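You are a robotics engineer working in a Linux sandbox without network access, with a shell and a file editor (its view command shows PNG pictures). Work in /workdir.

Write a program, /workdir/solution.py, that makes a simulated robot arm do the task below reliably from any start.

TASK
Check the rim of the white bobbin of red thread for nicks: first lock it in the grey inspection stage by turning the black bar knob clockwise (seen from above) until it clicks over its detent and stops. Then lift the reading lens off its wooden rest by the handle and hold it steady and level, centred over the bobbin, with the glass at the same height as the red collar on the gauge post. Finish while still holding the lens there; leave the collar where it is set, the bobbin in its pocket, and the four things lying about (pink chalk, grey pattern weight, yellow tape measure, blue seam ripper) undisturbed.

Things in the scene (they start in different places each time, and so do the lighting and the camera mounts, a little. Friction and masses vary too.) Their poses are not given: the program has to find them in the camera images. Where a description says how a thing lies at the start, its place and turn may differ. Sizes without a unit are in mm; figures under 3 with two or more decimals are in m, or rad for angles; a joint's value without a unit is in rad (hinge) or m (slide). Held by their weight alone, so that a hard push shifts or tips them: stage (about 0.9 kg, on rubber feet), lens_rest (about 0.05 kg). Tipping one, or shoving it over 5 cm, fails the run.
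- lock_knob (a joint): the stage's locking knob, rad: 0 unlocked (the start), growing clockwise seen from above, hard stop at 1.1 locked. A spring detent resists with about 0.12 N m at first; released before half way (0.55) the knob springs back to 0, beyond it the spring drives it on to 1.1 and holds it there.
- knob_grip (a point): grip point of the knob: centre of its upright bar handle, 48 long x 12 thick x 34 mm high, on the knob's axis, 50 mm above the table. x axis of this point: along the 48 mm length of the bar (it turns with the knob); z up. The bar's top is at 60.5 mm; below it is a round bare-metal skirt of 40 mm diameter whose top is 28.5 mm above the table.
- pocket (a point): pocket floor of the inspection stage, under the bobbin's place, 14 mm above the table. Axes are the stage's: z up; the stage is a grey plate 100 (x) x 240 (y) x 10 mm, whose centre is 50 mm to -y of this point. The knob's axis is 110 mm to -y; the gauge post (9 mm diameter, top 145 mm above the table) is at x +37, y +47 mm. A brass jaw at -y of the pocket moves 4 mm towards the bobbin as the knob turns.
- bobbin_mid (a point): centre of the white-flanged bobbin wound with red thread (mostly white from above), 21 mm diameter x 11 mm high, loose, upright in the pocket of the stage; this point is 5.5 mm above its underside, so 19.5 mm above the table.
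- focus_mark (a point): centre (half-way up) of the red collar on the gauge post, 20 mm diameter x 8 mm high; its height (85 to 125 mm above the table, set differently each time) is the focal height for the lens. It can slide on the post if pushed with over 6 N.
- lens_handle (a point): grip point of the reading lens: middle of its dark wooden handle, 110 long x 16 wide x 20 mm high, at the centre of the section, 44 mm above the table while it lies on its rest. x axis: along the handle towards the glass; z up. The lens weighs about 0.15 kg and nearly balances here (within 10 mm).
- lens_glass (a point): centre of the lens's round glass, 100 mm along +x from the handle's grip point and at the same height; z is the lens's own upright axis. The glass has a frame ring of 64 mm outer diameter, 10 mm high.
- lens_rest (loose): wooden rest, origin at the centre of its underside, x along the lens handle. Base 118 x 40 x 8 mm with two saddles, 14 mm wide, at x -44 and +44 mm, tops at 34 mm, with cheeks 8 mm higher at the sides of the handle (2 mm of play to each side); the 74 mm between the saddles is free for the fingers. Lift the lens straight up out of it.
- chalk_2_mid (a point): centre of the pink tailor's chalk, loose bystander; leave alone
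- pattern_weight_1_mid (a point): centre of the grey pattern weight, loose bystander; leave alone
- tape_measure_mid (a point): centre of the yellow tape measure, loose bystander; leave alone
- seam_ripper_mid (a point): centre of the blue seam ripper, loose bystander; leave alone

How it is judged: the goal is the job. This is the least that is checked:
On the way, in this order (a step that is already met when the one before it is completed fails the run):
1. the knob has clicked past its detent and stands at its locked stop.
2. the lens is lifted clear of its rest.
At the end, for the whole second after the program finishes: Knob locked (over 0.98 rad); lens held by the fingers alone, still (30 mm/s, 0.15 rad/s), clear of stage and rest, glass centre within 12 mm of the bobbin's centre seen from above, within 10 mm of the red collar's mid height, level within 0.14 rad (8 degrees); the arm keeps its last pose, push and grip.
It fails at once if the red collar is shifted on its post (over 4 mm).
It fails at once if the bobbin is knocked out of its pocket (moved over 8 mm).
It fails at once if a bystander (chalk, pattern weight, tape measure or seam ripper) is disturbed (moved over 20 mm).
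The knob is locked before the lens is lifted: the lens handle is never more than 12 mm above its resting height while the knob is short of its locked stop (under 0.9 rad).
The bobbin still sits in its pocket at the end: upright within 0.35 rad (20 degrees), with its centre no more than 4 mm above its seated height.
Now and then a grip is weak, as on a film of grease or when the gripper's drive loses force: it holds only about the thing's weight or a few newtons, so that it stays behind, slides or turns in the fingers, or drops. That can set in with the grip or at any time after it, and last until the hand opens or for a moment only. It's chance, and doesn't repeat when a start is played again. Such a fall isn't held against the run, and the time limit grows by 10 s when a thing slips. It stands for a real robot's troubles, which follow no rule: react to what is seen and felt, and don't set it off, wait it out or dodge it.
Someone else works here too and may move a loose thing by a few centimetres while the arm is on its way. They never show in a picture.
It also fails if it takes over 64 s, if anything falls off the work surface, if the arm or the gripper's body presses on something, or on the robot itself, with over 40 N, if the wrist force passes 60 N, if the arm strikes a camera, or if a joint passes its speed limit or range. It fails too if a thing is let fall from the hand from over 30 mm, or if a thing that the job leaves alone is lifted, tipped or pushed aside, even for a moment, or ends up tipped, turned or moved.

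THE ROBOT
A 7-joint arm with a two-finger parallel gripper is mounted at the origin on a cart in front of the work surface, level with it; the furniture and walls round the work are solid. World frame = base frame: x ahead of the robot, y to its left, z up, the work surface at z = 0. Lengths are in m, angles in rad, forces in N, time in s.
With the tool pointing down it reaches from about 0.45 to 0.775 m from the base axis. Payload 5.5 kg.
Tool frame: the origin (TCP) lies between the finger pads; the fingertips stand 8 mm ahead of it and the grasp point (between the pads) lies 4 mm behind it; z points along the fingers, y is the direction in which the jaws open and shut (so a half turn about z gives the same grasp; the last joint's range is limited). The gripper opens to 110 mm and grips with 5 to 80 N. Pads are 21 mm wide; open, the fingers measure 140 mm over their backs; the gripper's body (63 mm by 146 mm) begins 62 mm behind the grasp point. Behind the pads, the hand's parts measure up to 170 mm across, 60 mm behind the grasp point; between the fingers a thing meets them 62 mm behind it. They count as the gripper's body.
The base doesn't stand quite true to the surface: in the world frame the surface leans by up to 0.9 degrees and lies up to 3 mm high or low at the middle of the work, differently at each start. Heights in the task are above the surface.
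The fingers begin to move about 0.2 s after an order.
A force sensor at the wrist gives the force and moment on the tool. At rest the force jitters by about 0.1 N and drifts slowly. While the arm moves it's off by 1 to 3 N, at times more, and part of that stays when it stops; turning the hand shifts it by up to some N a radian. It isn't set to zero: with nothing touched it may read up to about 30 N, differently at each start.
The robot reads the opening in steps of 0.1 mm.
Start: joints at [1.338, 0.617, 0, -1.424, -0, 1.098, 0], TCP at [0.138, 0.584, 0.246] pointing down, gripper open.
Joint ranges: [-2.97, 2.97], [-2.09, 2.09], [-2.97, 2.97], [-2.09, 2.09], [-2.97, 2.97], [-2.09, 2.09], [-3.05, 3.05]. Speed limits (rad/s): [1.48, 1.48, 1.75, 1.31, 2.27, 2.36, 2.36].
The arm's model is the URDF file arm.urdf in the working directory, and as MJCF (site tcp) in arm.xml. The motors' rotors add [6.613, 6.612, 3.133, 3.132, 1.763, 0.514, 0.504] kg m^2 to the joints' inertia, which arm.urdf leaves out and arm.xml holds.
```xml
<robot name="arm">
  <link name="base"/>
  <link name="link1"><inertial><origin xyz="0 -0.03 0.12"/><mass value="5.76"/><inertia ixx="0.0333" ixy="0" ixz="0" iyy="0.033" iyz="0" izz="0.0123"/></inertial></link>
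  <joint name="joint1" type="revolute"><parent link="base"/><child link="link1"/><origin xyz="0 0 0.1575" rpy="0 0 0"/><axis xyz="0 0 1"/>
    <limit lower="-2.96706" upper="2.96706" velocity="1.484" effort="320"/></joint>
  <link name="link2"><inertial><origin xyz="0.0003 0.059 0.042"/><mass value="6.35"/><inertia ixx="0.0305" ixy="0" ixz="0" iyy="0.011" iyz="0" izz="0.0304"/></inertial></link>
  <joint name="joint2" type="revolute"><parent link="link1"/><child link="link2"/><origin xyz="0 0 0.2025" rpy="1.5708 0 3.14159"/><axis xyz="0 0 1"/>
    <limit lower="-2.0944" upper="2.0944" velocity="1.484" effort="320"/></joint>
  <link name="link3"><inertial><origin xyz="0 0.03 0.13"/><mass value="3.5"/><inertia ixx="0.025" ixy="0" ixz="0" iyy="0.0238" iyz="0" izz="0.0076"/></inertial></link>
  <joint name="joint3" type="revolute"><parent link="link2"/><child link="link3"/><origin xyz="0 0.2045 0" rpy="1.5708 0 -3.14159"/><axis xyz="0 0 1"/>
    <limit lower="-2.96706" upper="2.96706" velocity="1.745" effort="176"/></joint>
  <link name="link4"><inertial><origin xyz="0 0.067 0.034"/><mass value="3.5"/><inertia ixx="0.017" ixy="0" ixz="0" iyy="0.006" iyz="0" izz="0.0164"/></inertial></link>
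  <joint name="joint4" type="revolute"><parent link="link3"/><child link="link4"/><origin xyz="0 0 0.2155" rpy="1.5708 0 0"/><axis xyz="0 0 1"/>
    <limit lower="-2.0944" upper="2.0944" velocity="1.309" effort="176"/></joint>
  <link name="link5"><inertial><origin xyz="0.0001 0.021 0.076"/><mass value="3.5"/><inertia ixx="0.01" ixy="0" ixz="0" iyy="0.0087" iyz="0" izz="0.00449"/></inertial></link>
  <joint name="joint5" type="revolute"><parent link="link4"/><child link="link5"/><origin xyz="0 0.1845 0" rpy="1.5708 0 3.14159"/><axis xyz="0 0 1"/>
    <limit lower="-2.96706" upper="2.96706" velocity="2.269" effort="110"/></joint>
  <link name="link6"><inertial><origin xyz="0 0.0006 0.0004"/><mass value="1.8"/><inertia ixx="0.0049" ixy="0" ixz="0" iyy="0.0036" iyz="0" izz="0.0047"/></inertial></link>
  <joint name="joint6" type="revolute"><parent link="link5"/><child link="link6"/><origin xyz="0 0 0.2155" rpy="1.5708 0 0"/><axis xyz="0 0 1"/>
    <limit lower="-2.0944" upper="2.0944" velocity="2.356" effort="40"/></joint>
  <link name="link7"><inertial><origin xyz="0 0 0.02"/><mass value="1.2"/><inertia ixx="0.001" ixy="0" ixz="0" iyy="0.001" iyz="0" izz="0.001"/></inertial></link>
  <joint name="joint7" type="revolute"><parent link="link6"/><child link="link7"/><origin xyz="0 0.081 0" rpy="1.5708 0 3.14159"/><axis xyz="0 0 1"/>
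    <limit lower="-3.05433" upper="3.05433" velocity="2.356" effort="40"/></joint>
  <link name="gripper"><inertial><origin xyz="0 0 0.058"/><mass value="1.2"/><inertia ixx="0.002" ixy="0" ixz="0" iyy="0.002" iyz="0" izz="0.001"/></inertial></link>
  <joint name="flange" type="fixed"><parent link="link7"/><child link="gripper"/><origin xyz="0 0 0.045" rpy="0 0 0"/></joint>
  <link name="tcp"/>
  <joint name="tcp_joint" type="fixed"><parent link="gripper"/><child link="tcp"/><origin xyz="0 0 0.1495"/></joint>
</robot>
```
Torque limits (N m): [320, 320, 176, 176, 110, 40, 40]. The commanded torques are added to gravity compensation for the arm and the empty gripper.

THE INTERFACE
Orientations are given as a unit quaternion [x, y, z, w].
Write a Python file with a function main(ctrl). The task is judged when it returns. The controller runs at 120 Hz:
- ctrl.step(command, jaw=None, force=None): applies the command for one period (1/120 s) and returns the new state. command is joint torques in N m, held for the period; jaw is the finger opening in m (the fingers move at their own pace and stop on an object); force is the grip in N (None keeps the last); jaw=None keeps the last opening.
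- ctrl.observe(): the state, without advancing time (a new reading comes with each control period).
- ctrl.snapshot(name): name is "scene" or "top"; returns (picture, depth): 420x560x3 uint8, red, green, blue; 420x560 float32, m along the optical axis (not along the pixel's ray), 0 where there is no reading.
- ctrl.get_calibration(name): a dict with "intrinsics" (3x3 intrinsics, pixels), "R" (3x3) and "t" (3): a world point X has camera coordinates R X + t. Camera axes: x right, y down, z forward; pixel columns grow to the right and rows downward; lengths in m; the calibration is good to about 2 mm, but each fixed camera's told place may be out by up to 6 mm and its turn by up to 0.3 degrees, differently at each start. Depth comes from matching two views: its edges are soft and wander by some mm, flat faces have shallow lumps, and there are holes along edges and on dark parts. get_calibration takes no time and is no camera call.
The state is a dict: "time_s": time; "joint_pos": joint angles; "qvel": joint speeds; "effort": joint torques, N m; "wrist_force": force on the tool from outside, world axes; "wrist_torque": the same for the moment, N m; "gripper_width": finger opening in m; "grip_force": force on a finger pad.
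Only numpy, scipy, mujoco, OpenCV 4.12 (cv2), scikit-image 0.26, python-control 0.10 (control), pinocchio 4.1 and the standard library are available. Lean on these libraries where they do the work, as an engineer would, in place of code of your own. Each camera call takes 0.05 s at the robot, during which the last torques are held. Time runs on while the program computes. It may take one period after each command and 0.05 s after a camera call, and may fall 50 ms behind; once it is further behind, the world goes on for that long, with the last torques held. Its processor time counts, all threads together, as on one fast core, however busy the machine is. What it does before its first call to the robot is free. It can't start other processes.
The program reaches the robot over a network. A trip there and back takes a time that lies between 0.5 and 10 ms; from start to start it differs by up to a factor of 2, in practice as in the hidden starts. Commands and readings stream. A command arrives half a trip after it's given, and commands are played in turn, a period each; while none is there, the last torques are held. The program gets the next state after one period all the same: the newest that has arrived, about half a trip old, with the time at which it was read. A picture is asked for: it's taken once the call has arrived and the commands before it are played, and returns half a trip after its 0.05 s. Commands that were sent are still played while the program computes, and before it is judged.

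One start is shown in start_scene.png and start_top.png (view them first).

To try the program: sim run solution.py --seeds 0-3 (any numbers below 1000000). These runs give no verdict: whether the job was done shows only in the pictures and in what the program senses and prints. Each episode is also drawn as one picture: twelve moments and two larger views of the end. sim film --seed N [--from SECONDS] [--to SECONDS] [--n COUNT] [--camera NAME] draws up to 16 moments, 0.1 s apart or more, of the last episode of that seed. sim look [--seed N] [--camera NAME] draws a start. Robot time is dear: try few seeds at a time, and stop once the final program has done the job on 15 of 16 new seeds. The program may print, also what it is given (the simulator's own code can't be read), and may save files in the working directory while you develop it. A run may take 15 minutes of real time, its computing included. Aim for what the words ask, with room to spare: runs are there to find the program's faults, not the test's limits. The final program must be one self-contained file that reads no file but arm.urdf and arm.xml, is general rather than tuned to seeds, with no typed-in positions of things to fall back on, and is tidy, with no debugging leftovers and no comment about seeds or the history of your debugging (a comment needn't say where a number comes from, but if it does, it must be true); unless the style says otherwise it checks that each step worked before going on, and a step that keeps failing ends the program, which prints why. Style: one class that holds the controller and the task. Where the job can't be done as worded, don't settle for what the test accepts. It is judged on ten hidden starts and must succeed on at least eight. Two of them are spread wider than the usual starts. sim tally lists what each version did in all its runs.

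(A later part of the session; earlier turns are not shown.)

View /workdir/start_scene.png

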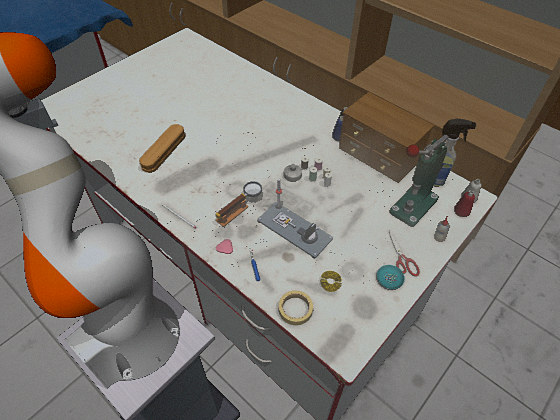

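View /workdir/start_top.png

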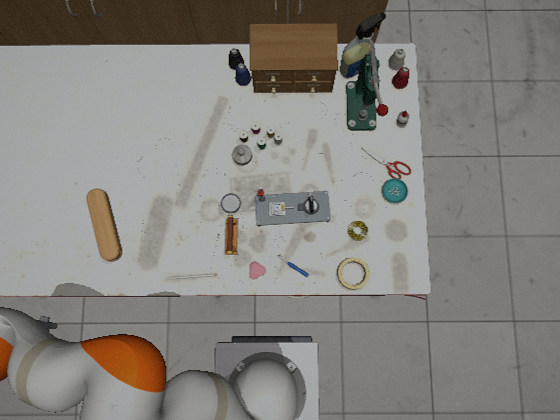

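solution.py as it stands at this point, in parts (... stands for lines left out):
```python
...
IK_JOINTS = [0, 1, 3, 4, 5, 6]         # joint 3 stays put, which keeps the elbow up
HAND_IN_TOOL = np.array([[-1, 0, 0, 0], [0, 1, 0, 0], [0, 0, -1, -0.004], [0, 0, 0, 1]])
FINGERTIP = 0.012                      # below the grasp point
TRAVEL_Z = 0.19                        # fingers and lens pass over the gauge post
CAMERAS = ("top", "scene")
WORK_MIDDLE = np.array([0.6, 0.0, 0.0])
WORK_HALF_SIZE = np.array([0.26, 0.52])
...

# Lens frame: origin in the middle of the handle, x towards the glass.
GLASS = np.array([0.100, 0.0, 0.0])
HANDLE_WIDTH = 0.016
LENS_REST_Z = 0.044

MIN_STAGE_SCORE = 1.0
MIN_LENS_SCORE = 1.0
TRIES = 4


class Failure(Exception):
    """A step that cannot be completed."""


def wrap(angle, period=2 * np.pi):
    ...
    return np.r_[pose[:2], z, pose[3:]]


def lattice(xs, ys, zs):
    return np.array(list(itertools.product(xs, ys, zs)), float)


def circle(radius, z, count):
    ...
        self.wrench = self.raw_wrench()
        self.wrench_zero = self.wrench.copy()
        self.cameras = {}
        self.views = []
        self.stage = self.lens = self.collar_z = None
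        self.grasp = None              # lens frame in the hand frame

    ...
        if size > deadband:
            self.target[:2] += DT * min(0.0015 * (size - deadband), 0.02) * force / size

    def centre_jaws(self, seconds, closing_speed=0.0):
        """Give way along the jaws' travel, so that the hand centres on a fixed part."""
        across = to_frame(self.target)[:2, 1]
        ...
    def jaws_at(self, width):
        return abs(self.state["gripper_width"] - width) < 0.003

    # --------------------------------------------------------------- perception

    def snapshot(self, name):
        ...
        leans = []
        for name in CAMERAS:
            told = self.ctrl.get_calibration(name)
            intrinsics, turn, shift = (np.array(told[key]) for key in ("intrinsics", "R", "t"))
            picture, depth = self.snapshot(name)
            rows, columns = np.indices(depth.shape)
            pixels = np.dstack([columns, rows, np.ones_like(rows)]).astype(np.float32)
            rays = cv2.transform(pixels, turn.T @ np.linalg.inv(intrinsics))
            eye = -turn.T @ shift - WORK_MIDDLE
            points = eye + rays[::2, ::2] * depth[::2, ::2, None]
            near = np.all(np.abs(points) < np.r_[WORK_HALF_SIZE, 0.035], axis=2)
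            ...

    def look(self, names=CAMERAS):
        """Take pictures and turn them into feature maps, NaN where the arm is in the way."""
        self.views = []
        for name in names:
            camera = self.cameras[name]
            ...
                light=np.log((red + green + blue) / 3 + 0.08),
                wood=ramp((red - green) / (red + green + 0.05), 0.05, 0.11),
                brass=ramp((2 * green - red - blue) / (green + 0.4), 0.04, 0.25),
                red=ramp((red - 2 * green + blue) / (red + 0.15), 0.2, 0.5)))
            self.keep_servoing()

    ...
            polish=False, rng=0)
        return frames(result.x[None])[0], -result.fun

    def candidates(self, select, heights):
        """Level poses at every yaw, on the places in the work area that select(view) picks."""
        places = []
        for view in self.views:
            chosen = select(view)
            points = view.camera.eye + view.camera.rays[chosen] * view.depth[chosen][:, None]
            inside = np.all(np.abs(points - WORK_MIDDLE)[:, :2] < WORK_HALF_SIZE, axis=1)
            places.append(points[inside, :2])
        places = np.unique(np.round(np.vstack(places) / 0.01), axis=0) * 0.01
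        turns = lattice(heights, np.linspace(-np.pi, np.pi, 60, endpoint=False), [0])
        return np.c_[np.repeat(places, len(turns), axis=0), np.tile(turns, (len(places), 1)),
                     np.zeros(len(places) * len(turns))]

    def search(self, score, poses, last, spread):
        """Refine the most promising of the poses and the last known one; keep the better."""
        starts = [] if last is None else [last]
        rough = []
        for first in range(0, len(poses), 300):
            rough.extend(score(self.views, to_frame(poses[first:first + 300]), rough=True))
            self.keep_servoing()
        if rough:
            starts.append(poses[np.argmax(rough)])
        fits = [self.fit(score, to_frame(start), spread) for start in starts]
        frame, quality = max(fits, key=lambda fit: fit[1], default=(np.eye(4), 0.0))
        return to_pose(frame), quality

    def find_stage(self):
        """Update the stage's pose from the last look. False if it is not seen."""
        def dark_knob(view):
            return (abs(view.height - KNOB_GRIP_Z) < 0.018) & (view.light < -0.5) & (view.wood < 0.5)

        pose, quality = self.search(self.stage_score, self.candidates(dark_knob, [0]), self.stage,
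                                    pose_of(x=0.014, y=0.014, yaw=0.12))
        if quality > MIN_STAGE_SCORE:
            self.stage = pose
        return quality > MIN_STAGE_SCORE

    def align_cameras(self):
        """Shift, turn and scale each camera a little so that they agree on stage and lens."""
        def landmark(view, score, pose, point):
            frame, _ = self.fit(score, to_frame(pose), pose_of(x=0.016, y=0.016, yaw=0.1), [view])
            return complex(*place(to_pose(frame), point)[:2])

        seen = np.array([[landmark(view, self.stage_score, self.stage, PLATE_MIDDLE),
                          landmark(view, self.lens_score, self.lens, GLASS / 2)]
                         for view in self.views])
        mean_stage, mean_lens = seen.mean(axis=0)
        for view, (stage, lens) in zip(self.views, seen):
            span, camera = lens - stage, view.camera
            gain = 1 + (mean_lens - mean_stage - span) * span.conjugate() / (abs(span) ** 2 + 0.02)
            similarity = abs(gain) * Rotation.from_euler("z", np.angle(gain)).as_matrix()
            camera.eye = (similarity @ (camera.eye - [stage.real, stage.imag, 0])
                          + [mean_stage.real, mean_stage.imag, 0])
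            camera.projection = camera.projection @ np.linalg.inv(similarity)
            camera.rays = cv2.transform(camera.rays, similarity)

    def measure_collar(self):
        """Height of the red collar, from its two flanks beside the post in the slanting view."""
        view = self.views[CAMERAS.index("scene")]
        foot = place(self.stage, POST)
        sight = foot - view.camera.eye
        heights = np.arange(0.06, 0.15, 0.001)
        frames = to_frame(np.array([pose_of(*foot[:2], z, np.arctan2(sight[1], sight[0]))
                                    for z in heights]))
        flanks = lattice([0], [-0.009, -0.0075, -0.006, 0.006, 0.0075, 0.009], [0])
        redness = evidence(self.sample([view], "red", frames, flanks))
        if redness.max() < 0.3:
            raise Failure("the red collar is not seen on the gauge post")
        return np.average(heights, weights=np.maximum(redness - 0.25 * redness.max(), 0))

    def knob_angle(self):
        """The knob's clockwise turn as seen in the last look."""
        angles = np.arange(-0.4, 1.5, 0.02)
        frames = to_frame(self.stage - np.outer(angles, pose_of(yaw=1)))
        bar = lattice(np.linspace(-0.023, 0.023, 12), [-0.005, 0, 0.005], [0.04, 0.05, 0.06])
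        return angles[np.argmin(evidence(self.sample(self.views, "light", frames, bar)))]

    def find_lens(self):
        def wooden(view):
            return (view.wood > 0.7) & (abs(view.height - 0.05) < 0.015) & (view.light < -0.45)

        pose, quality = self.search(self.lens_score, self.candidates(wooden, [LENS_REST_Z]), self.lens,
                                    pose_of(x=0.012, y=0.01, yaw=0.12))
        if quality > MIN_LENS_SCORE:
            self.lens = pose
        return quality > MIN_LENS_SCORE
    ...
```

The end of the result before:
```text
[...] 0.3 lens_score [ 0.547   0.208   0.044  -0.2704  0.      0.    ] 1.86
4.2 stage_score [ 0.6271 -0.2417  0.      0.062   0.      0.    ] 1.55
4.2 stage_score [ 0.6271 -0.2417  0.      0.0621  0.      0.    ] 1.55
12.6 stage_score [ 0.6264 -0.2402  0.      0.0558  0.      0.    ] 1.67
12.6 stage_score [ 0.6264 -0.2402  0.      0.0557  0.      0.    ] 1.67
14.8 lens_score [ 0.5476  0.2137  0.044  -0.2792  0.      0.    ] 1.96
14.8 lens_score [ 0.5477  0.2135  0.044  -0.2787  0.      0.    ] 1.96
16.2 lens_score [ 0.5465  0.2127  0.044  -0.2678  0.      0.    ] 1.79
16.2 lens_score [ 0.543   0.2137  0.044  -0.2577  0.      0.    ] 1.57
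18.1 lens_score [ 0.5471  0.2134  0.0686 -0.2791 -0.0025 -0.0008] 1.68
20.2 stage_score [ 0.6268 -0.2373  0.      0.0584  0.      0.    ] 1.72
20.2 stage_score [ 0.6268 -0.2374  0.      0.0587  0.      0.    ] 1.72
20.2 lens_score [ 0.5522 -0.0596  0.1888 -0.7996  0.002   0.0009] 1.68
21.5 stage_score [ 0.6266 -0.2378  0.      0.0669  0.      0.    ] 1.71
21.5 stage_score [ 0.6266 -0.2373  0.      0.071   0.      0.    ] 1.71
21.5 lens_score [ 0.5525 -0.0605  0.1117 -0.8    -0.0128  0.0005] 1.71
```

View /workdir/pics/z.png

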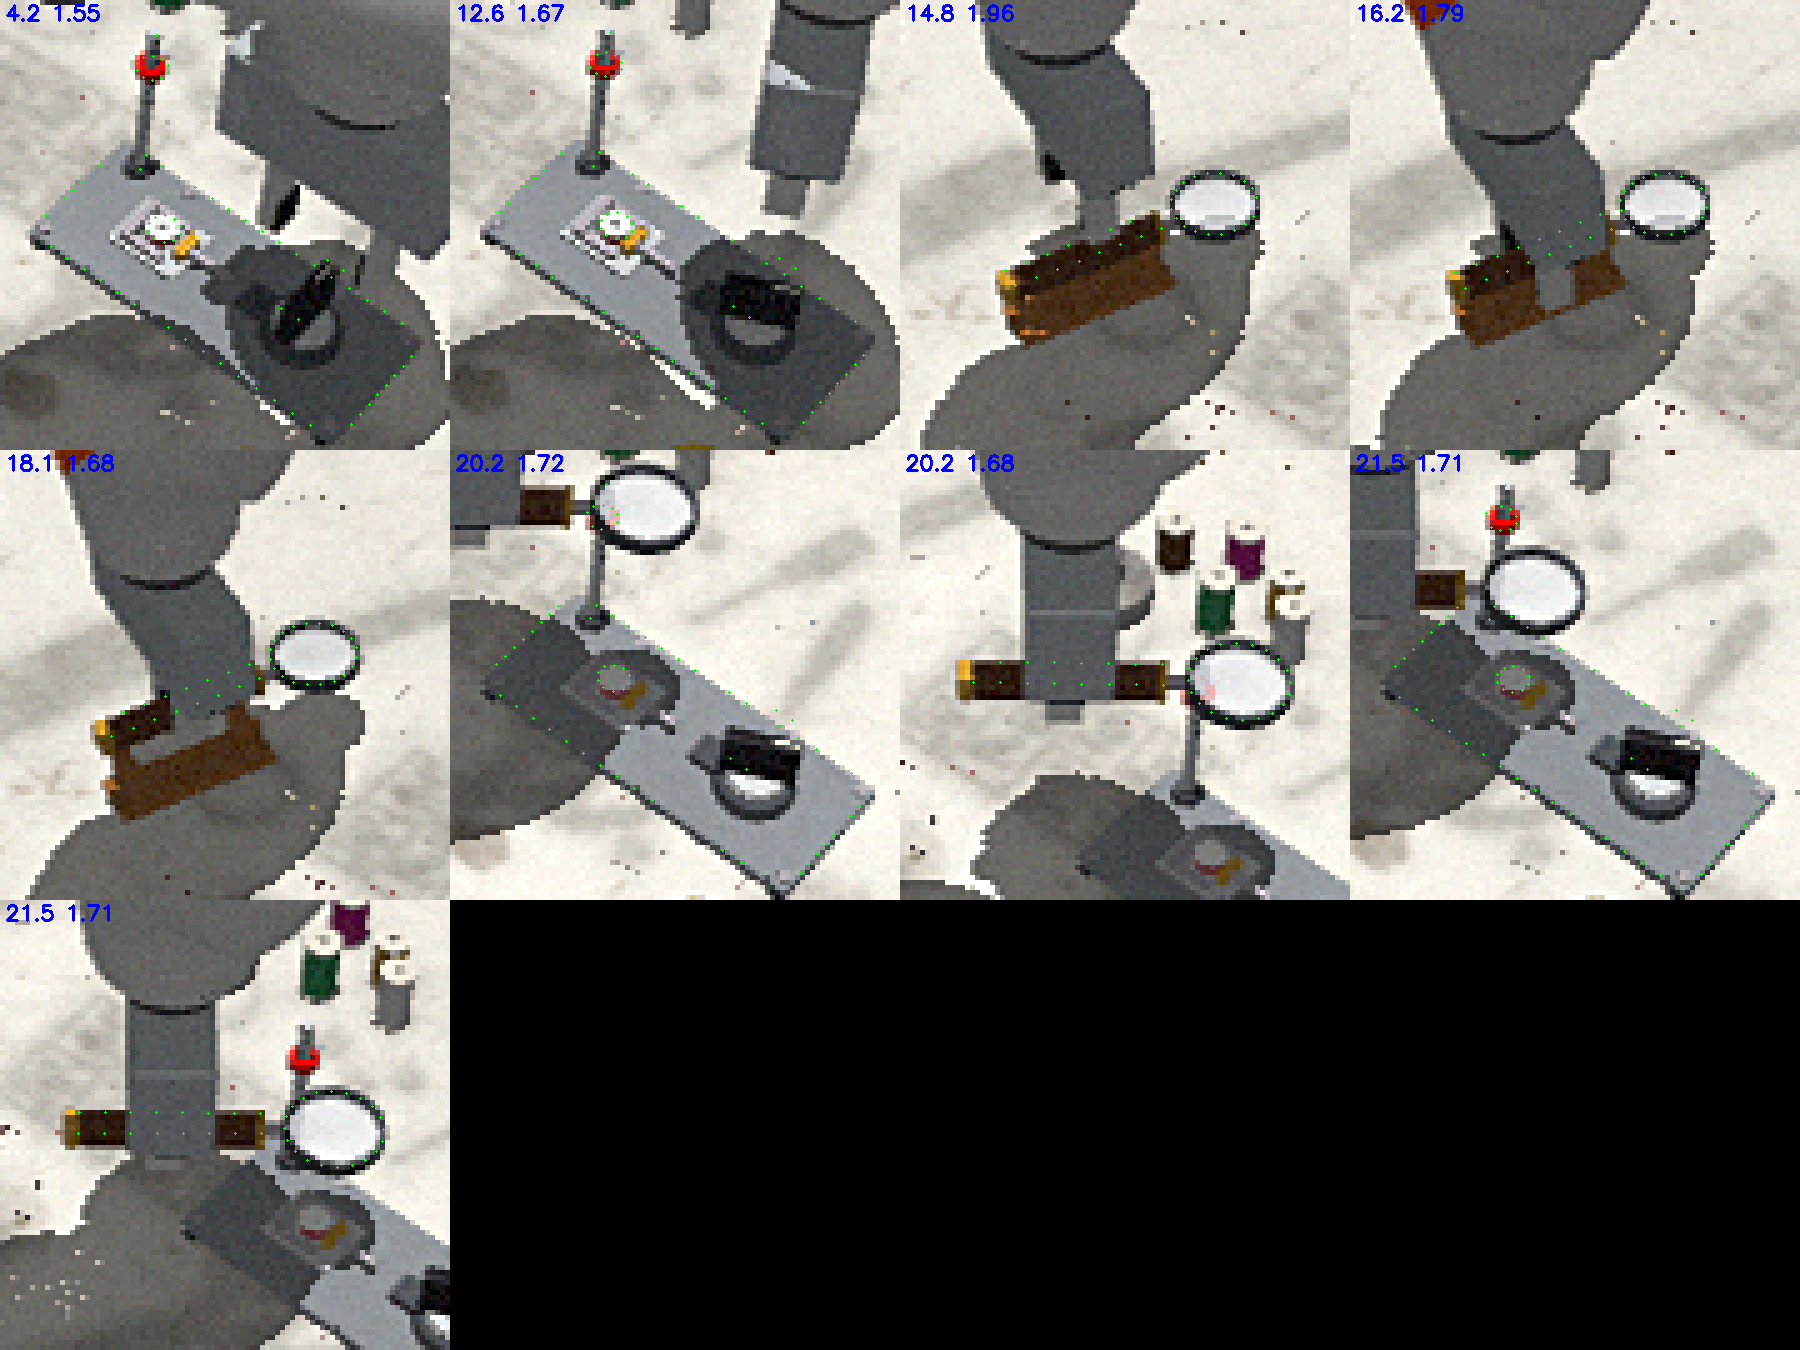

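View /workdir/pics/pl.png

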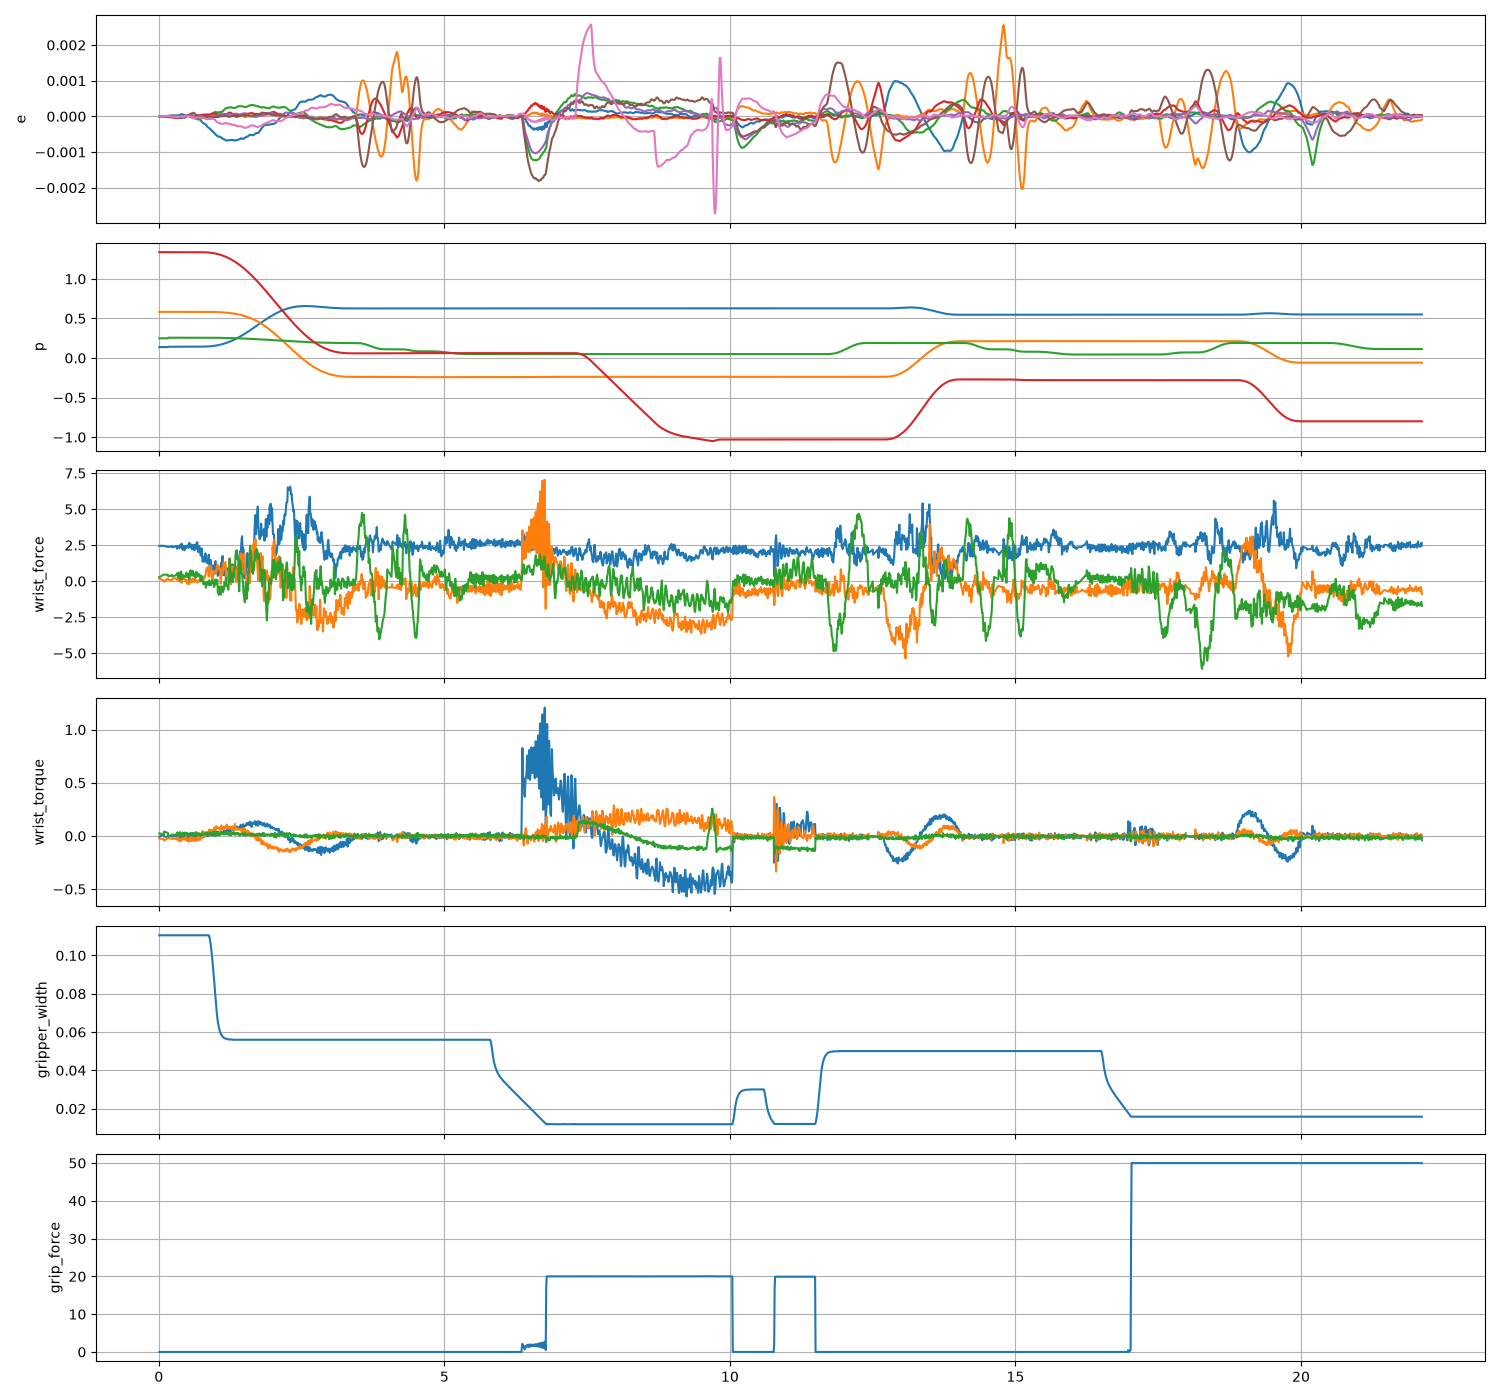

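```bash
cd /workdir; python3 - <<'E'
s=open('solution.py').read()
s=s[:s.index("    def candidates")]+'''    def candidates(self, select, heights):
        """Level frames at every yaw, on the places in the work area that select(view) picks."""
        places = []
        for view in self.views:
            chosen = select(view)
            points = view.camera.eye + view.camera.rays[chosen] * view.depth[chosen][:, None]
            inside = np.all(np.abs(points - WORK_MIDDLE)[:, :2] < WORK_HALF_SIZE, axis=1)
            places.append(points[inside, :2])
        places = np.unique(np.round(np.vstack(places) / 0.01), axis=0) * 0.01
        turns = to_frame(lattice([0], [0], heights, np.arange(-np.pi, np.pi, 0.1), [0], [0]))
        frames = np.tile(turns, (len(places), 1, 1))
        frames[:, :2, 3] = np.repeat(places, len(turns), axis=0)
        return frames

    def search(self, score, frames, spread, last=None):
        """Refine the most promising frame; it has to beat the last known one clearly.

        Returns None if neither matches well enough.
        """
        best, to_beat = None, MIN_SCORE
        if last is not None:
            frame, quality = self.fit(score, last, spread)
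            if quality > to_beat:
                best, to_beat = frame, quality + 0.08
        rough = []
        for first in range(0, len(frames), 300):
            rough.extend(score(self.views, frames[first:first + 300], rough=True))
            self.keep_servoing()
        if rough:
            frame, quality = self.fit(score, frames[np.argmax(rough)], spread)
            if quality > to_beat:
                best = frame
        return None if best is None else self.fit(score, best, spread / 2)[0]

    def find_stage(self, noise=0.006):
        """Update the stage's pose from the last look if it has moved. False if not seen."""
        def dark_knob(view):
            return (abs(view.height - KNOB_GRIP_Z) < 0.018) & (view.light < -0.5) & (view.wood < 0.5)

        last = None if self.stage is None else to_frame(self.stage)
        frame = self.search(self.stage_score, self.candidates(dark_knob, [0]),
                            pose_of(x=0.014, y=0.014, yaw=0.12), last)
        if frame is not None and (last is None or shift(last, frame, POCKET) > noise):
            self.stage = to_pose(frame)
        return frame is not None

    def find_lens(self, noise=0.004, fallen=False):
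        """Update the lens's pose from the last look if it has moved. False if not seen."""
        last = None if self.lens is None or fallen else to_frame(self.lens)
        heights = [LENS_REST_Z if last is None else self.lens[2]]
        spread = pose_of(x=0.012, y=0.01, yaw=0.12)
        if fallen:
            heights = [0.012, 0.028, 0.046]
            spread = pose_of(0.012, 0.012, 0.016, 0.15, 0.5, 0.4)

        def dark_wood(view):
            return ((view.wood > 0.7) & (view.light < -0.45)
                    & (view.height > heights[0] - 0.008) & (view.height < heights[-1] + 0.022))

        frame = self.search(self.lens_score, self.candidates(dark_wood, heights), spread, last)
        if frame is not None and (last is None or shift(last, frame, GLASS) > noise):
            self.lens = to_pose(frame)
        return frame is not None

    def find_lens_in_hand(self):
        """The lens's frame in the hand frame, or None. The pads leave it three freedoms."""
        self.look(["scene"])
        hand = to_frame(self.hand())
        turns = to_frame(lattice([0], [0], [0], [0], np.arange(-1.7, 1.7, 0.08), [0]))
        slides = to_frame(lattice(np.arange(-0.03, 0.05, 0.01), [0], [-0.008, 0], [0], [0], [0]))
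        frames = (hand @ turns[:, None] @ self.grasp @ slides).reshape(-1, 4, 4)
        frame = self.search(self.lens_score, frames, pose_of(x=0.01, z=0.012, pitch=0.14),
                            hand @ self.grasp)
        return None if frame is None else np.linalg.inv(hand) @ frame

    def lens_unmoved(self):
        """Whether the wood that shows beside the hand is where it was in the last look."""
        before = [view for view in self.views if view.camera is self.cameras["scene"]]
        self.look(["scene"])
        area = lattice(np.arange(-0.11, 0.11, 0.004), np.arange(-0.06, 0.06, 0.004), [-0.01])
        old, new = self.sample(before + self.views, "wood", to_frame(self.lens[None]), area)
        return np.sum(abs(new - old) > 0.6) < 10 + 0.2 * np.sum(np.maximum(old, new) > 0.6)

'''+s[s.index("    def align_cameras"):s.index("    def knob_angle")]+'''    def knob_looks_locked(self):
        """Which of its two resting positions the black bar has in the last look."""
        frames = to_frame(np.array([self.stage, self.stage - pose_of(yaw=KNOB_STOP)]))
        bar = lattice(np.linspace(-0.023, 0.023, 12), [-0.004, 0.004], [0.04, 0.048, 0.056])
        unlocked, locked = evidence(self.sample(self.views, "light", frames, bar))
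        return locked < unlocked

    # ----------------------------------------------------------------- planning

    @staticmethod
    def in_reach(pose):
        wrist = place(pose, np.array([0, 0, WRIST_ABOVE_GRASP]))
        return 0.432 < np.linalg.norm(wrist - SHOULDER) < 0.8

    def post_clearance(self, pose):
        """Gap between the gauge post and the hand's body, seen from above."""
        post = np.linalg.inv(to_frame(pose)) @ np.r_[place(self.stage, POST)[:2], POST_TOP, 1]
        return np.max(np.abs(post[:2]) - [0.032, 0.085]) - 0.005

    def side_on_yaw(self, point):
        """Heading at which the scene camera sees a held lens from the side."""
        sight = point[:2] - self.cameras["scene"].eye[:2]
        return np.arctan2(sight[1], sight[0]) - np.pi / 2

    def upright_hand(self, point, heading):
        """Pose of the upright hand at point that gives the held lens a heading."""
        return pose_of(*point[:3], heading + (0 if self.grasp[1, 1] > 0 else np.pi))

    def plan_grasp(self):
        """Hand pose on the handle: near its middle, the fingers and the body in free space."""
        on_rest = abs(self.lens[2] - LENS_REST_Z) < 0.005
        fingers = lattice([-0.01, 0, 0.01], [-0.03, -0.024, -0.018, 0.018, 0.024, 0.03], [0])
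        options = []
        for along, lean in lattice(np.arange(-0.04, 0.041, 0.005), [1, 0.5, 0]):
            pose = pose_of(*place(self.lens, np.array([along, 0, -0.002 if on_rest else 0.002])),
                           self.lens[3], lean * np.clip(self.lens[4], -0.4, 0.4))
            pose[2] = max(pose[2], FINGERTIP + 0.001)
            cost = abs(along) + 0.01 * (1 - lean) + 5 * max(0, 0.008 - self.post_clearance(pose))
            if on_rest:
                cost += 10 * max(0, abs(along) - 0.02)
            else:
                ground = self.sample([self.overview], "height", to_frame(pose[None]), fingers)
                cost += 4 * evidence(np.maximum(ground - pose[2] + 0.005, 0))[0]
            if self.in_reach(pose):
                options.append((cost, pose))
        if not options:
            raise Failure("the lens lies out of reach")
        return wrist_friendly(min(options, key=lambda option: option[0])[1])

    def plan_hold(self):
        """Hand pose that puts the glass level over the bobbin, at the collar's height."""
        pocket = place(self.stage, POCKET)
        options = []
        for turn in np.arange(-1.4, 1.41, 0.1):
            lens = pose_of(*pocket[:2], self.collar_z, self.side_on_yaw(pocket) + turn)
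            lens[:3] = place(lens, -GLASS)
            pose = to_pose(to_frame(lens) @ np.linalg.inv(self.grasp))
            handle_clear = abs(wrap(lens[3] - self.stage[3])) < 1.55
            if handle_clear and self.in_reach(pose) and self.post_clearance(pose) > 0.012:
                options.append((abs(turn), pose))
            self.keep_servoing()
        if not options:
            raise Setback("this grasp cannot bring the lens over the bobbin")
        return min(options, key=lambda option: option[0])[1]

    def plan_free_spot(self):
        """Pose for the lens on the nearest patch of bare table."""
        spots = lattice(np.arange(0.44, 0.72, 0.02), np.arange(-0.36, 0.4, 0.02), [0],
                        [self.side_on_yaw(self.target)], [0], [0])
        frames = to_frame(spots)
        patch = lattice(np.linspace(-0.085, 0.16, 18), np.linspace(-0.05, 0.05, 8), [0])
        cost = 30 * evidence(self.sample([self.overview], "clutter", frames, patch))
        cost += np.linalg.norm(spots[:, :2] - self.target[:2], axis=1)
        cost += 10 * (abs(np.linalg.norm(spots[:, :2], axis=1) - 0.6) > 0.12)
        taken = np.vstack([place(self.stage, np.vstack([plate_outline(0, 4), POST])),
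                           place(self.lens, lattice([-0.06, 0, 0.06], [0], [0]))])
        local = (taken - frames[:, None, :3, 3]) @ frames[:, :3, :3] - [0.04, 0, 0]
        cost += 10 * np.all(abs(local[..., :2]) < [0.13, 0.095], axis=2).any(axis=1)
        return spots[np.argmin(cost)]

    # --------------------------------------------------------------------- task

    def report(self, text):
        print(f"{self.state['time_s']:5.1f} s  {text}")

    def persist(self, goal, step, recover):
        """Run a step until it works, recovering from each setback."""
        for tries_left in reversed(range(TRIES)):
            try:
                return step()
            except Setback as setback:
                self.report(setback)
                if not tries_left:
                    raise Failure(f"could not {goal}: {setback}") from None
            recover()

    def survey(self):
        self.look()
        if not (self.find_stage() and self.find_lens()):
            raise Setback("the stage or the lens is not seen")
        self.align_cameras()
        self.find_stage(noise=0)
        self.find_lens(noise=0)
        self.overview = self.views[CAMERAS.index("top")]
        self.collar_z = self.measure_collar()
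        self.report(f"stage and lens found; the collar is at {self.collar_z * 1000:.0f} mm")

    def hover(self, pose):
        """Look at a thing from above it, standing back out of the scene camera's way."""
        self.rise()
        away = self.side_on_yaw(pose) + np.pi / 2
        above = pose_of(*pose[:2], TRAVEL_Z, pose[3])
        behind = above + 0.04 * pose_of(np.cos(away), np.sin(away))
        self.move(behind if self.in_reach(behind) else above, speed=0.7)
        self.look()

    def grip_knob(self):
        self.jaw, self.grip = 0.06, KNOB_GRIP
        self.hover(wrist_friendly(self.stage, KNOB_STOP))
        if not self.find_stage():
            raise Setback("the stage is not seen")
        stage = self.stage
        grip = at_height(wrist_friendly(stage, KNOB_STOP), KNOB_GRIP_Z)
        if self.knob_touches and self.knob_looks_locked():
            grip[3] -= KNOB_STOP - 0.05
        self.move(at_height(grip, 0.09))
        if not self.descend(grip):
            raise Setback("the fingers met something on the way to the knob")
        self.look(["scene"])
        if self.find_stage(noise=0.009) and self.stage is not stage:
            raise Setback("the stage has been moved")
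        if not self.close_jaws(KNOB_THICKNESS, 0.044, speed=0.022):
            raise Setback("the jaws did not close firmly on the knob")

    def turn_knob(self):
        """Turn clockwise until the stop is felt, noting where the bar holds the hand."""
        turned = wrap(self.stage[3] - self.target[3], np.pi)
        rate = 0.0
        while self.contact()[5] < (0.12 if turned > 0.95 else 0.45):
            if turned > KNOB_STOP + 0.12:
                raise Setback("the knob's stop was not felt")
            rate = min(rate + 2.5 * DT, np.clip(3 * (KNOB_STOP - turned), 0.12, 0.7))
            turned += rate * DT
            self.target[3] -= rate * DT
            self.give_way(self.contact()[:2], deadband=1.0 + 1.5 * abs(turned))
            self.tick()
            if self.gripping(KNOB_THICKNESS):
                hand = to_frame(self.hand())
                across = hand[:2, 1]
                self.knob_touches.append(np.r_[across, across @ (hand[:2, 3] - self.stage[:2])])
        if turned < KNOB_STOP - 0.08:
            raise Setback(f"the knob stuck at {turned:.2f} rad")
        return turned

    def release_knob(self):
        self.jaw = 0.06
        self.move(self.target + pose_of(yaw=0.015))
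        self.wait(0.25)
        self.rise()

    def lock_knob(self):
        self.grip_knob()
        turned = self.turn_knob()
        self.release_knob()
        self.look()
        stage = self.stage
        if self.find_stage() and self.stage is stage and not self.knob_looks_locked():
            raise Setback("the knob has sprung back")
        self.report(f"knob locked; its stop was felt at {turned:.2f} rad")

    def calibrate_by_touch(self):
        """The knob's axis lay midway between the jaws all through the turn: trust that."""
        touches = np.reshape(self.knob_touches, (-1, 3))
        error = np.linalg.lstsq(touches[:, :2], touches[:, 2], rcond=0.1)[0]
        for position in (self.stage, self.lens, *(camera.eye for camera in self.cameras.values())):
            position[:2] += error
        self.report(f"cameras corrected by {np.linalg.norm(error) * 1000:.1f} mm")

    def grip_failing(self):
        return not self.gripping(HANDLE_WIDTH)

    def pick_lens(self):
        self.jaw, self.grip = 0.04, LENS_GRIP
        self.hover(self.plan_grasp())
        self.find_stage()
        if not self.find_lens():
            raise Setback("the lens is not seen")
        grip = self.plan_grasp()
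        if np.linalg.norm(grip[:2] - place(self.stage, POST)[:2]) < 0.13:
            self.move(at_height(grip, TRAVEL_Z))
        self.move(at_height(grip, max(grip[2] + 0.04, 0.08)))
        if not self.descend(grip, limit=4.0):
            if self.target[2] > grip[2] + 0.008:
                raise Setback("the fingers met something on the way to the handle")
            self.move(at_height(self.target, self.hand()[2] + 0.0015))
        if not self.lens_unmoved():
            raise Setback("the lens has been moved")
        if not self.close_jaws(HANDLE_WIDTH, 0.034, speed=0.04):
            raise Setback("the jaws did not close firmly on the handle")

        start = self.target.copy()
        grasp = to_pose(np.linalg.inv(to_frame(self.hand())) @ to_frame(self.lens))
        if not self.move(start + pose_of(z=0.03), speed=0.08, stop=self.grip_failing):
            if self.jaws_occupied():
                self.descend(start)
            raise Setback("the lens stayed behind")
        self.grasp = to_frame(pose_of(x=grasp[0], z=grasp[2], pitch=grasp[4],
                                      yaw=np.pi * round(grasp[3] / np.pi)))
        self.report("lens lifted")

    def carry(self, goal, speed=0.35):
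        """Move with the lens. False if that was cut short by a failing grip or a bump."""
        self.wrench_zero = self.wrench.copy()
        return self.move(goal, speed, stop=lambda: (
            self.grip_failing() or np.linalg.norm(self.contact()[:3]) > 12))

    def check_grasp(self):
        """Measure how the lens sits in the fingers. True if that is as it was."""
        grasp = self.find_lens_in_hand()
        if grasp is None and self.jaws_occupied():
            self.rise(DANGLE_Z)
            self.move(self.upright_hand(self.target, self.side_on_yaw(self.target) - 0.7))
            grasp = self.find_lens_in_hand()
        if not self.jaws_occupied():
            raise Setback("the lens has dropped")
        if grasp is None:
            raise Setback("the lens is not seen in the hand")
        slip = shift(self.grasp, grasp, GLASS)
        self.grasp = grasp
        if self.grip_failing():
            raise Setback("the grip has gone weak")
        if abs(grasp[2, 0]) > 0.45 or abs(np.linalg.inv(grasp)[2, 3]) > 0.014:
            raise Setback("the lens has slipped too far in the fingers")
        return slip < 0.004

    def hold_error(self):
        """The glass's distance from the bobbin's axis and the collar's height, and its tilt."""
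        lens = to_frame(self.hand()) @ self.grasp
        error = place(to_pose(lens), GLASS) - place(self.stage, POCKET + [0, 0, self.collar_z])
        return np.array([np.linalg.norm(error[:2]), abs(error[2]), np.arccos(min(lens[2, 2], 1))])

    def present_lens(self):
        """Carry the lens over the post and down to its place, looking after each leg."""
        if self.carry(self.target + pose_of(z=0.03)):
            self.carry(self.upright_hand(at_height(self.target, TRAVEL_Z), self.side_on_yaw(self.target)))
        settled = 0
        for _ in range(12):
            steady = self.check_grasp()
            if not self.find_stage():
                self.report("the stage is not seen; going by where it was")
            error = self.hold_error()
            if np.all(error < HOLD_TOLERANCE):
                settled = settled + 1 if steady else 0
                if settled == 2 and not self.grip_failing():
                    self.report(f"holding the lens: {error[0] * 1000:.1f} mm off centre, "
                                f"{error[1] * 1000:.1f} mm off height, tilt {error[2]:.3f} rad")
                    return
                continue
            settled = 0
            goal = self.plan_hold()
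            if np.linalg.norm(goal[:2] - self.target[:2]) < 0.012:
                self.carry(goal, speed=0.15)
                continue
            lowest = (to_frame(self.target) @ self.grasp @ np.r_[RING_TIP, 1])[2]
            height = max(TRAVEL_Z, self.target[2] + POST_TOP + 0.02 - lowest)
            if self.carry(at_height(self.target, height)):
                self.carry(at_height(goal, height))
        raise Setback("the lens does not settle over the bobbin")

    def lay_lens_down(self):
        """Stand the lens's lower end on bare table and let it swing level in a light grip."""
        spot = self.plan_free_spot()
        tilt = np.arctan2(-self.grasp[2, 0], self.grasp[2, 2])
        end = RING_TIP if tilt > 0 else HANDLE_END
        lever = np.linalg.inv(self.grasp)[:3, 3] - end
        arc = []
        for pitch in np.linspace(tilt, 0, 2 + int(abs(tilt) / 0.35)):
            point = place(pose_of(*place(spot, end)[:2], 0, spot[3], pitch), lever)
            arc.append(self.upright_hand(at_height(point, max(point[2], FINGERTIP + 0.004)), spot[3]))
        self.rise(max(TRAVEL_Z, POST_TOP + arc[0][2] + 0.02))
        for pose in (at_height(arc[0], self.target[2]), arc[0] + pose_of(z=0.02)):
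            if not self.move(pose, speed=0.35, stop=lambda: not self.jaws_occupied()):
                return
        self.descend(arc[0], speed=0.06)
        self.grip = 6
        self.wait(0.25)
        for pose in arc[1:]:
            self.move(pose, speed=0.12, stop=lambda: self.contact()[2] > 12)

    def start_over_with_lens(self):
        """Let go of the lens, clear the cameras' view and find where it lies now."""
        if self.grasp is not None and self.jaws_occupied():
            self.lay_lens_down()
        self.grasp = None
        self.jaw = 0.04
        self.wait(0.4)
        self.rise()
        self.move(self.home, speed=0.7)
        for _ in range(TRIES):
            self.look()
            self.overview = self.views[CAMERAS.index("top")]
            self.find_stage()
            if self.find_lens(fallen=True):
                return
        raise Failure("the lens is nowhere to be seen")

    def run(self):
        try:
            self.calibrate_table()
            self.persist("find the things", self.survey, lambda: self.wait(0.3))
            self.persist("lock the knob", self.lock_knob, self.release_knob)
            self.calibrate_by_touch()
            self.persist("hold the lens over the bobbin", self.inspect, self.start_over_with_lens)
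        except Failure as failure:
            self.report(f"giving up: {failure}")
            self.halt()


def main(ctrl):
    BobbinInspection(ctrl).run()
'''
def rep(a,b):
    global s
    assert a in s,a
    s=s.replace(a,b)
rep("    def lay_lens_down",'''    def inspect(self):
        self.pick_lens()
        self.present_lens()

    def lay_lens_down''')
s=s[:s.index("    def centre_jaws")]+'''    def close_jaws(self, width, start, speed):
        """Close gently from start, letting the hand centre on the part. True once it is held."""
        self.tare()
        self.jaw = start
        across = to_frame(self.target)[:2, 1]
        held_for = 0.0
        for _ in range(round((start / speed + 1.5) / DT)):
            push = across @ self.contact()[:2]
            if abs(push) < 2.5:
                self.jaw = max(0.0, self.jaw - speed * DT)
            self.give_way(1.5 * push * across, deadband=0.6)
            self.tick()
            if self.gripping(width):
                self.jaw = 0.0
                held_for += DT
                if held_for > 0.3:
                    return True
        return False

    def gripping(self, width):
        return (abs(self.state["gripper_width"] - width) < 0.0025
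                and self.state["grip_force"] > 0.5 * self.grip)

    def jaws_occupied(self):
        return self.state["gripper_width"] > 0.008

    def halt(self):
        """Brake the arm wherever it is."""
        for _ in range(60):
            self.data.qpos[:] = self.state["joint_pos"]
            self.data.qvel[:] = self.state["qvel"]
            self.data.qacc[:] = -BANDWIDTH * self.data.qvel
            mujoco.mj_inverse(self.model, self.data)
            self.send(self.data.qfrc_inverse + self.load_torque)

'''+s[s.index("    # --------------------------------------------------------------- perception"):]
rep("MIN_STAGE_SCORE = 1.0\nMIN_LENS_SCORE = 1.0\n","KNOB_GRIP = 20.0                       # N\nLENS_GRIP = 50.0\nHOLD_TOLERANCE = (0.004, 0.004, 0.06)  # off centre, off height, tilt\nMIN_SCORE = 1.1                        # of a shape fit, for the thing to count as seen\n")
rep("HANDLE_WIDTH =","RING_TIP = np.array([0.132, 0.0, -0.005])\nHANDLE_END = np.array([-0.055, 0.0, -0.010])\nHANDLE_WIDTH =")
rep("TRAVEL_Z = 0.19 ","SHOULDER = np.array([0.0, 0.0, 0.36])\nWRIST_ABOVE_GRASP = 0.2715\nTRAVEL_Z = 0.18 ")
rep("CAMERAS = (","DANGLE_Z = 0.30                        # so does a lens that hangs from the fingers\nCAMERAS = (")
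rep('''class Failure(Exception):
    """A step that cannot be completed."""
''','''class Setback(Exception):
    """A step went wrong and may be tried again."""


class Failure(Exception):
    """The job cannot be completed."""
''')
rep('''def lattice(xs, ys, zs):
    return np.array(list(itertools.product(xs, ys, zs)), float)
''','''def shift(before, after, point):
    """How far a frame's origin or one of its points has moved, whichever is more."""
    change = after - before
    return max(np.linalg.norm(change[:, 3]), np.linalg.norm(change @ np.r_[point, 1]))


def wrist_friendly(pose, clockwise_turn=0.0):
    """The pose, or the same grasp half a turn round if the last joint needs that."""
    wrist = wrap(np.arctan2(pose[1], pose[0]) - pose[3])
    if -2.5 < wrist < 2.5 - clockwise_turn:
        return pose
    return to_pose(to_frame(pose) @ to_frame(pose_of(yaw=np.pi)))


def lattice(*axes):
    return np.array(list(itertools.product(*axes)), float)
''')
rep("intrinsics, turn, shift =","intrinsics, turn, offset =");rep("-turn.T @ shift","-turn.T @ offset")
rep("        self.views = []\n        self.stage","        self.views = []                # feature maps of the last look\n        self.overview = None           # the last top view with the arm out of the way\n        self.knob_touches = []         # jaw direction, and the hand's offset along it\n        self.stage")
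rep("        self.views = []\n        for name","        self.wait(0.12)\n        self.views = []\n        for name")
rep('''(red + 0.15), 0.2, 0.5)))''','''(red + 0.15), 0.2, 0.5),
                clutter=np.float32(~(green > 0.6) | (abs(red - blue) > 0.18) | (height > 0.018))))''')
rep('raise Failure("the red collar','raise Setback("the red collar')
open('solution.py','w').write(s)
E
cat solution.py tail.py > dev.py; sim run dev.py --seeds 4-9
```

```text
seed 4: ran (24.21 s, 0.07 s of it while the program computed)
  peaks (forces smoothed over 0.04 s; joint_speed as a share of its limit): {'wrist_N': 5.26, 'joint_speed': 0.77}
  printed:
      0.8 s  stage and lens found; the collar is at 126 mm
     10.9 s  knob locked; its stop was felt at 1.11 rad
     10.9 s  cameras corrected by 1.6 mm
     16.8 s  lens lifted
     22.8 s  holding the lens: 0.3 mm off centre, 1.1 mm off height, tilt 0.014 rad
    log 12a4d8
seed 5: ran (29.62 s, 0.21 s of it while the program computed)
  peaks (forces smoothed over 0.04 s; joint_speed as a share of its limit): {'wrist_N': 5.26, 'joint_speed': 0.78}
  printed:
      0.8 s  stage and lens found; the collar is at 107 mm
      9.2 s  the knob stuck at 0.95 rad
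     18.1 s  knob locked; its stop was felt at 1.10 rad
     18.1 s  cameras corrected by 0.5 mm
     23.4 s  lens lifted
     28.2 s  holding the lens: 0.7 mm off centre, 0.1 mm off height, tilt 0.022 rad
    log 8e4d86
seed 6: ran (23.9 s, 0.17 s of it while the program computed)
  peaks (forces smoothed over 0.04 s; joint_speed as a share of its limit): {'wrist_N': 5.56, 'joint_speed': 0.78}
  printed:
      0.8 s  stage and lens found; the collar is at 105 mm
     10.8 s  knob locked; its stop was felt at 1.11 rad
     10.8 s  cameras corrected by 5.0 mm
     16.5 s  lens lifted
     22.5 s  holding the lens: 0.5 mm off centre, 0.6 mm off height, tilt 0.043 rad
    log 8d3a33
seed 7: ran (23.36 s, 0.17 s of it while the program computed)
  peaks (forces smoothed over 0.04 s; joint_speed as a share of its limit): {'wrist_N': 4.96, 'joint_speed': 0.78}
  printed:
      0.8 s  stage and lens found; the collar is at 87 mm
     11.4 s  knob locked; its stop was felt at 1.11 rad
     11.4 s  cameras corrected by 3.1 mm
     16.8 s  lens lifted
     21.9 s  holding the lens: 0.1 mm off centre, 0.9 mm off height, tilt 0.009 rad
    log 4a45e1
seed 8: ran (24.42 s, 0.13 s of it while the program computed)
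  peaks (forces smoothed over 0.04 s; joint_speed as a share of its limit): {'wrist_N': 5.09, 'joint_speed': 0.77}
  printed:
      0.8 s  stage and lens found; the collar is at 92 mm
     10.6 s  knob locked; its stop was felt at 1.10 rad
     10.6 s  cameras corrected by 1.0 mm
     16.3 s  lens lifted
     23.0 s  holding the lens: 0.2 mm off centre, 0.0 mm off height, tilt 0.018 rad
    log 91b126
seed 9: ran (22.84 s, 0.14 s of it while the program computed)
  peaks (forces smoothed over 0.04 s; joint_speed as a share of its limit): {'wrist_N': 5.45, 'joint_speed': 0.77}
  printed:
      0.9 s  stage and lens found; the collar is at 106 mm
     11.8 s  knob locked; its stop was felt at 1.11 rad
     11.8 s  cameras corrected by 5.2 mm
     17.1 s  lens lifted
     21.4 s  holding the lens: 0.5 mm off centre, 1.1 mm off height, tilt 0.007 rad
    log 206ffe
seed 4 drawn, picture: /workdir/pics/film_17_4.png
seed 5 drawn, picture: /workdir/pics/film_17_5.png
seed 6 drawn, picture: /workdir/pics/film_17_6.png
seed 7 drawn, picture: /workdir/pics/film_17_7.png
seed 8 drawn, picture: /workdir/pics/film_17_8.png
seed 9 drawn, picture: /workdir/pics/film_17_9.png
6 run
```

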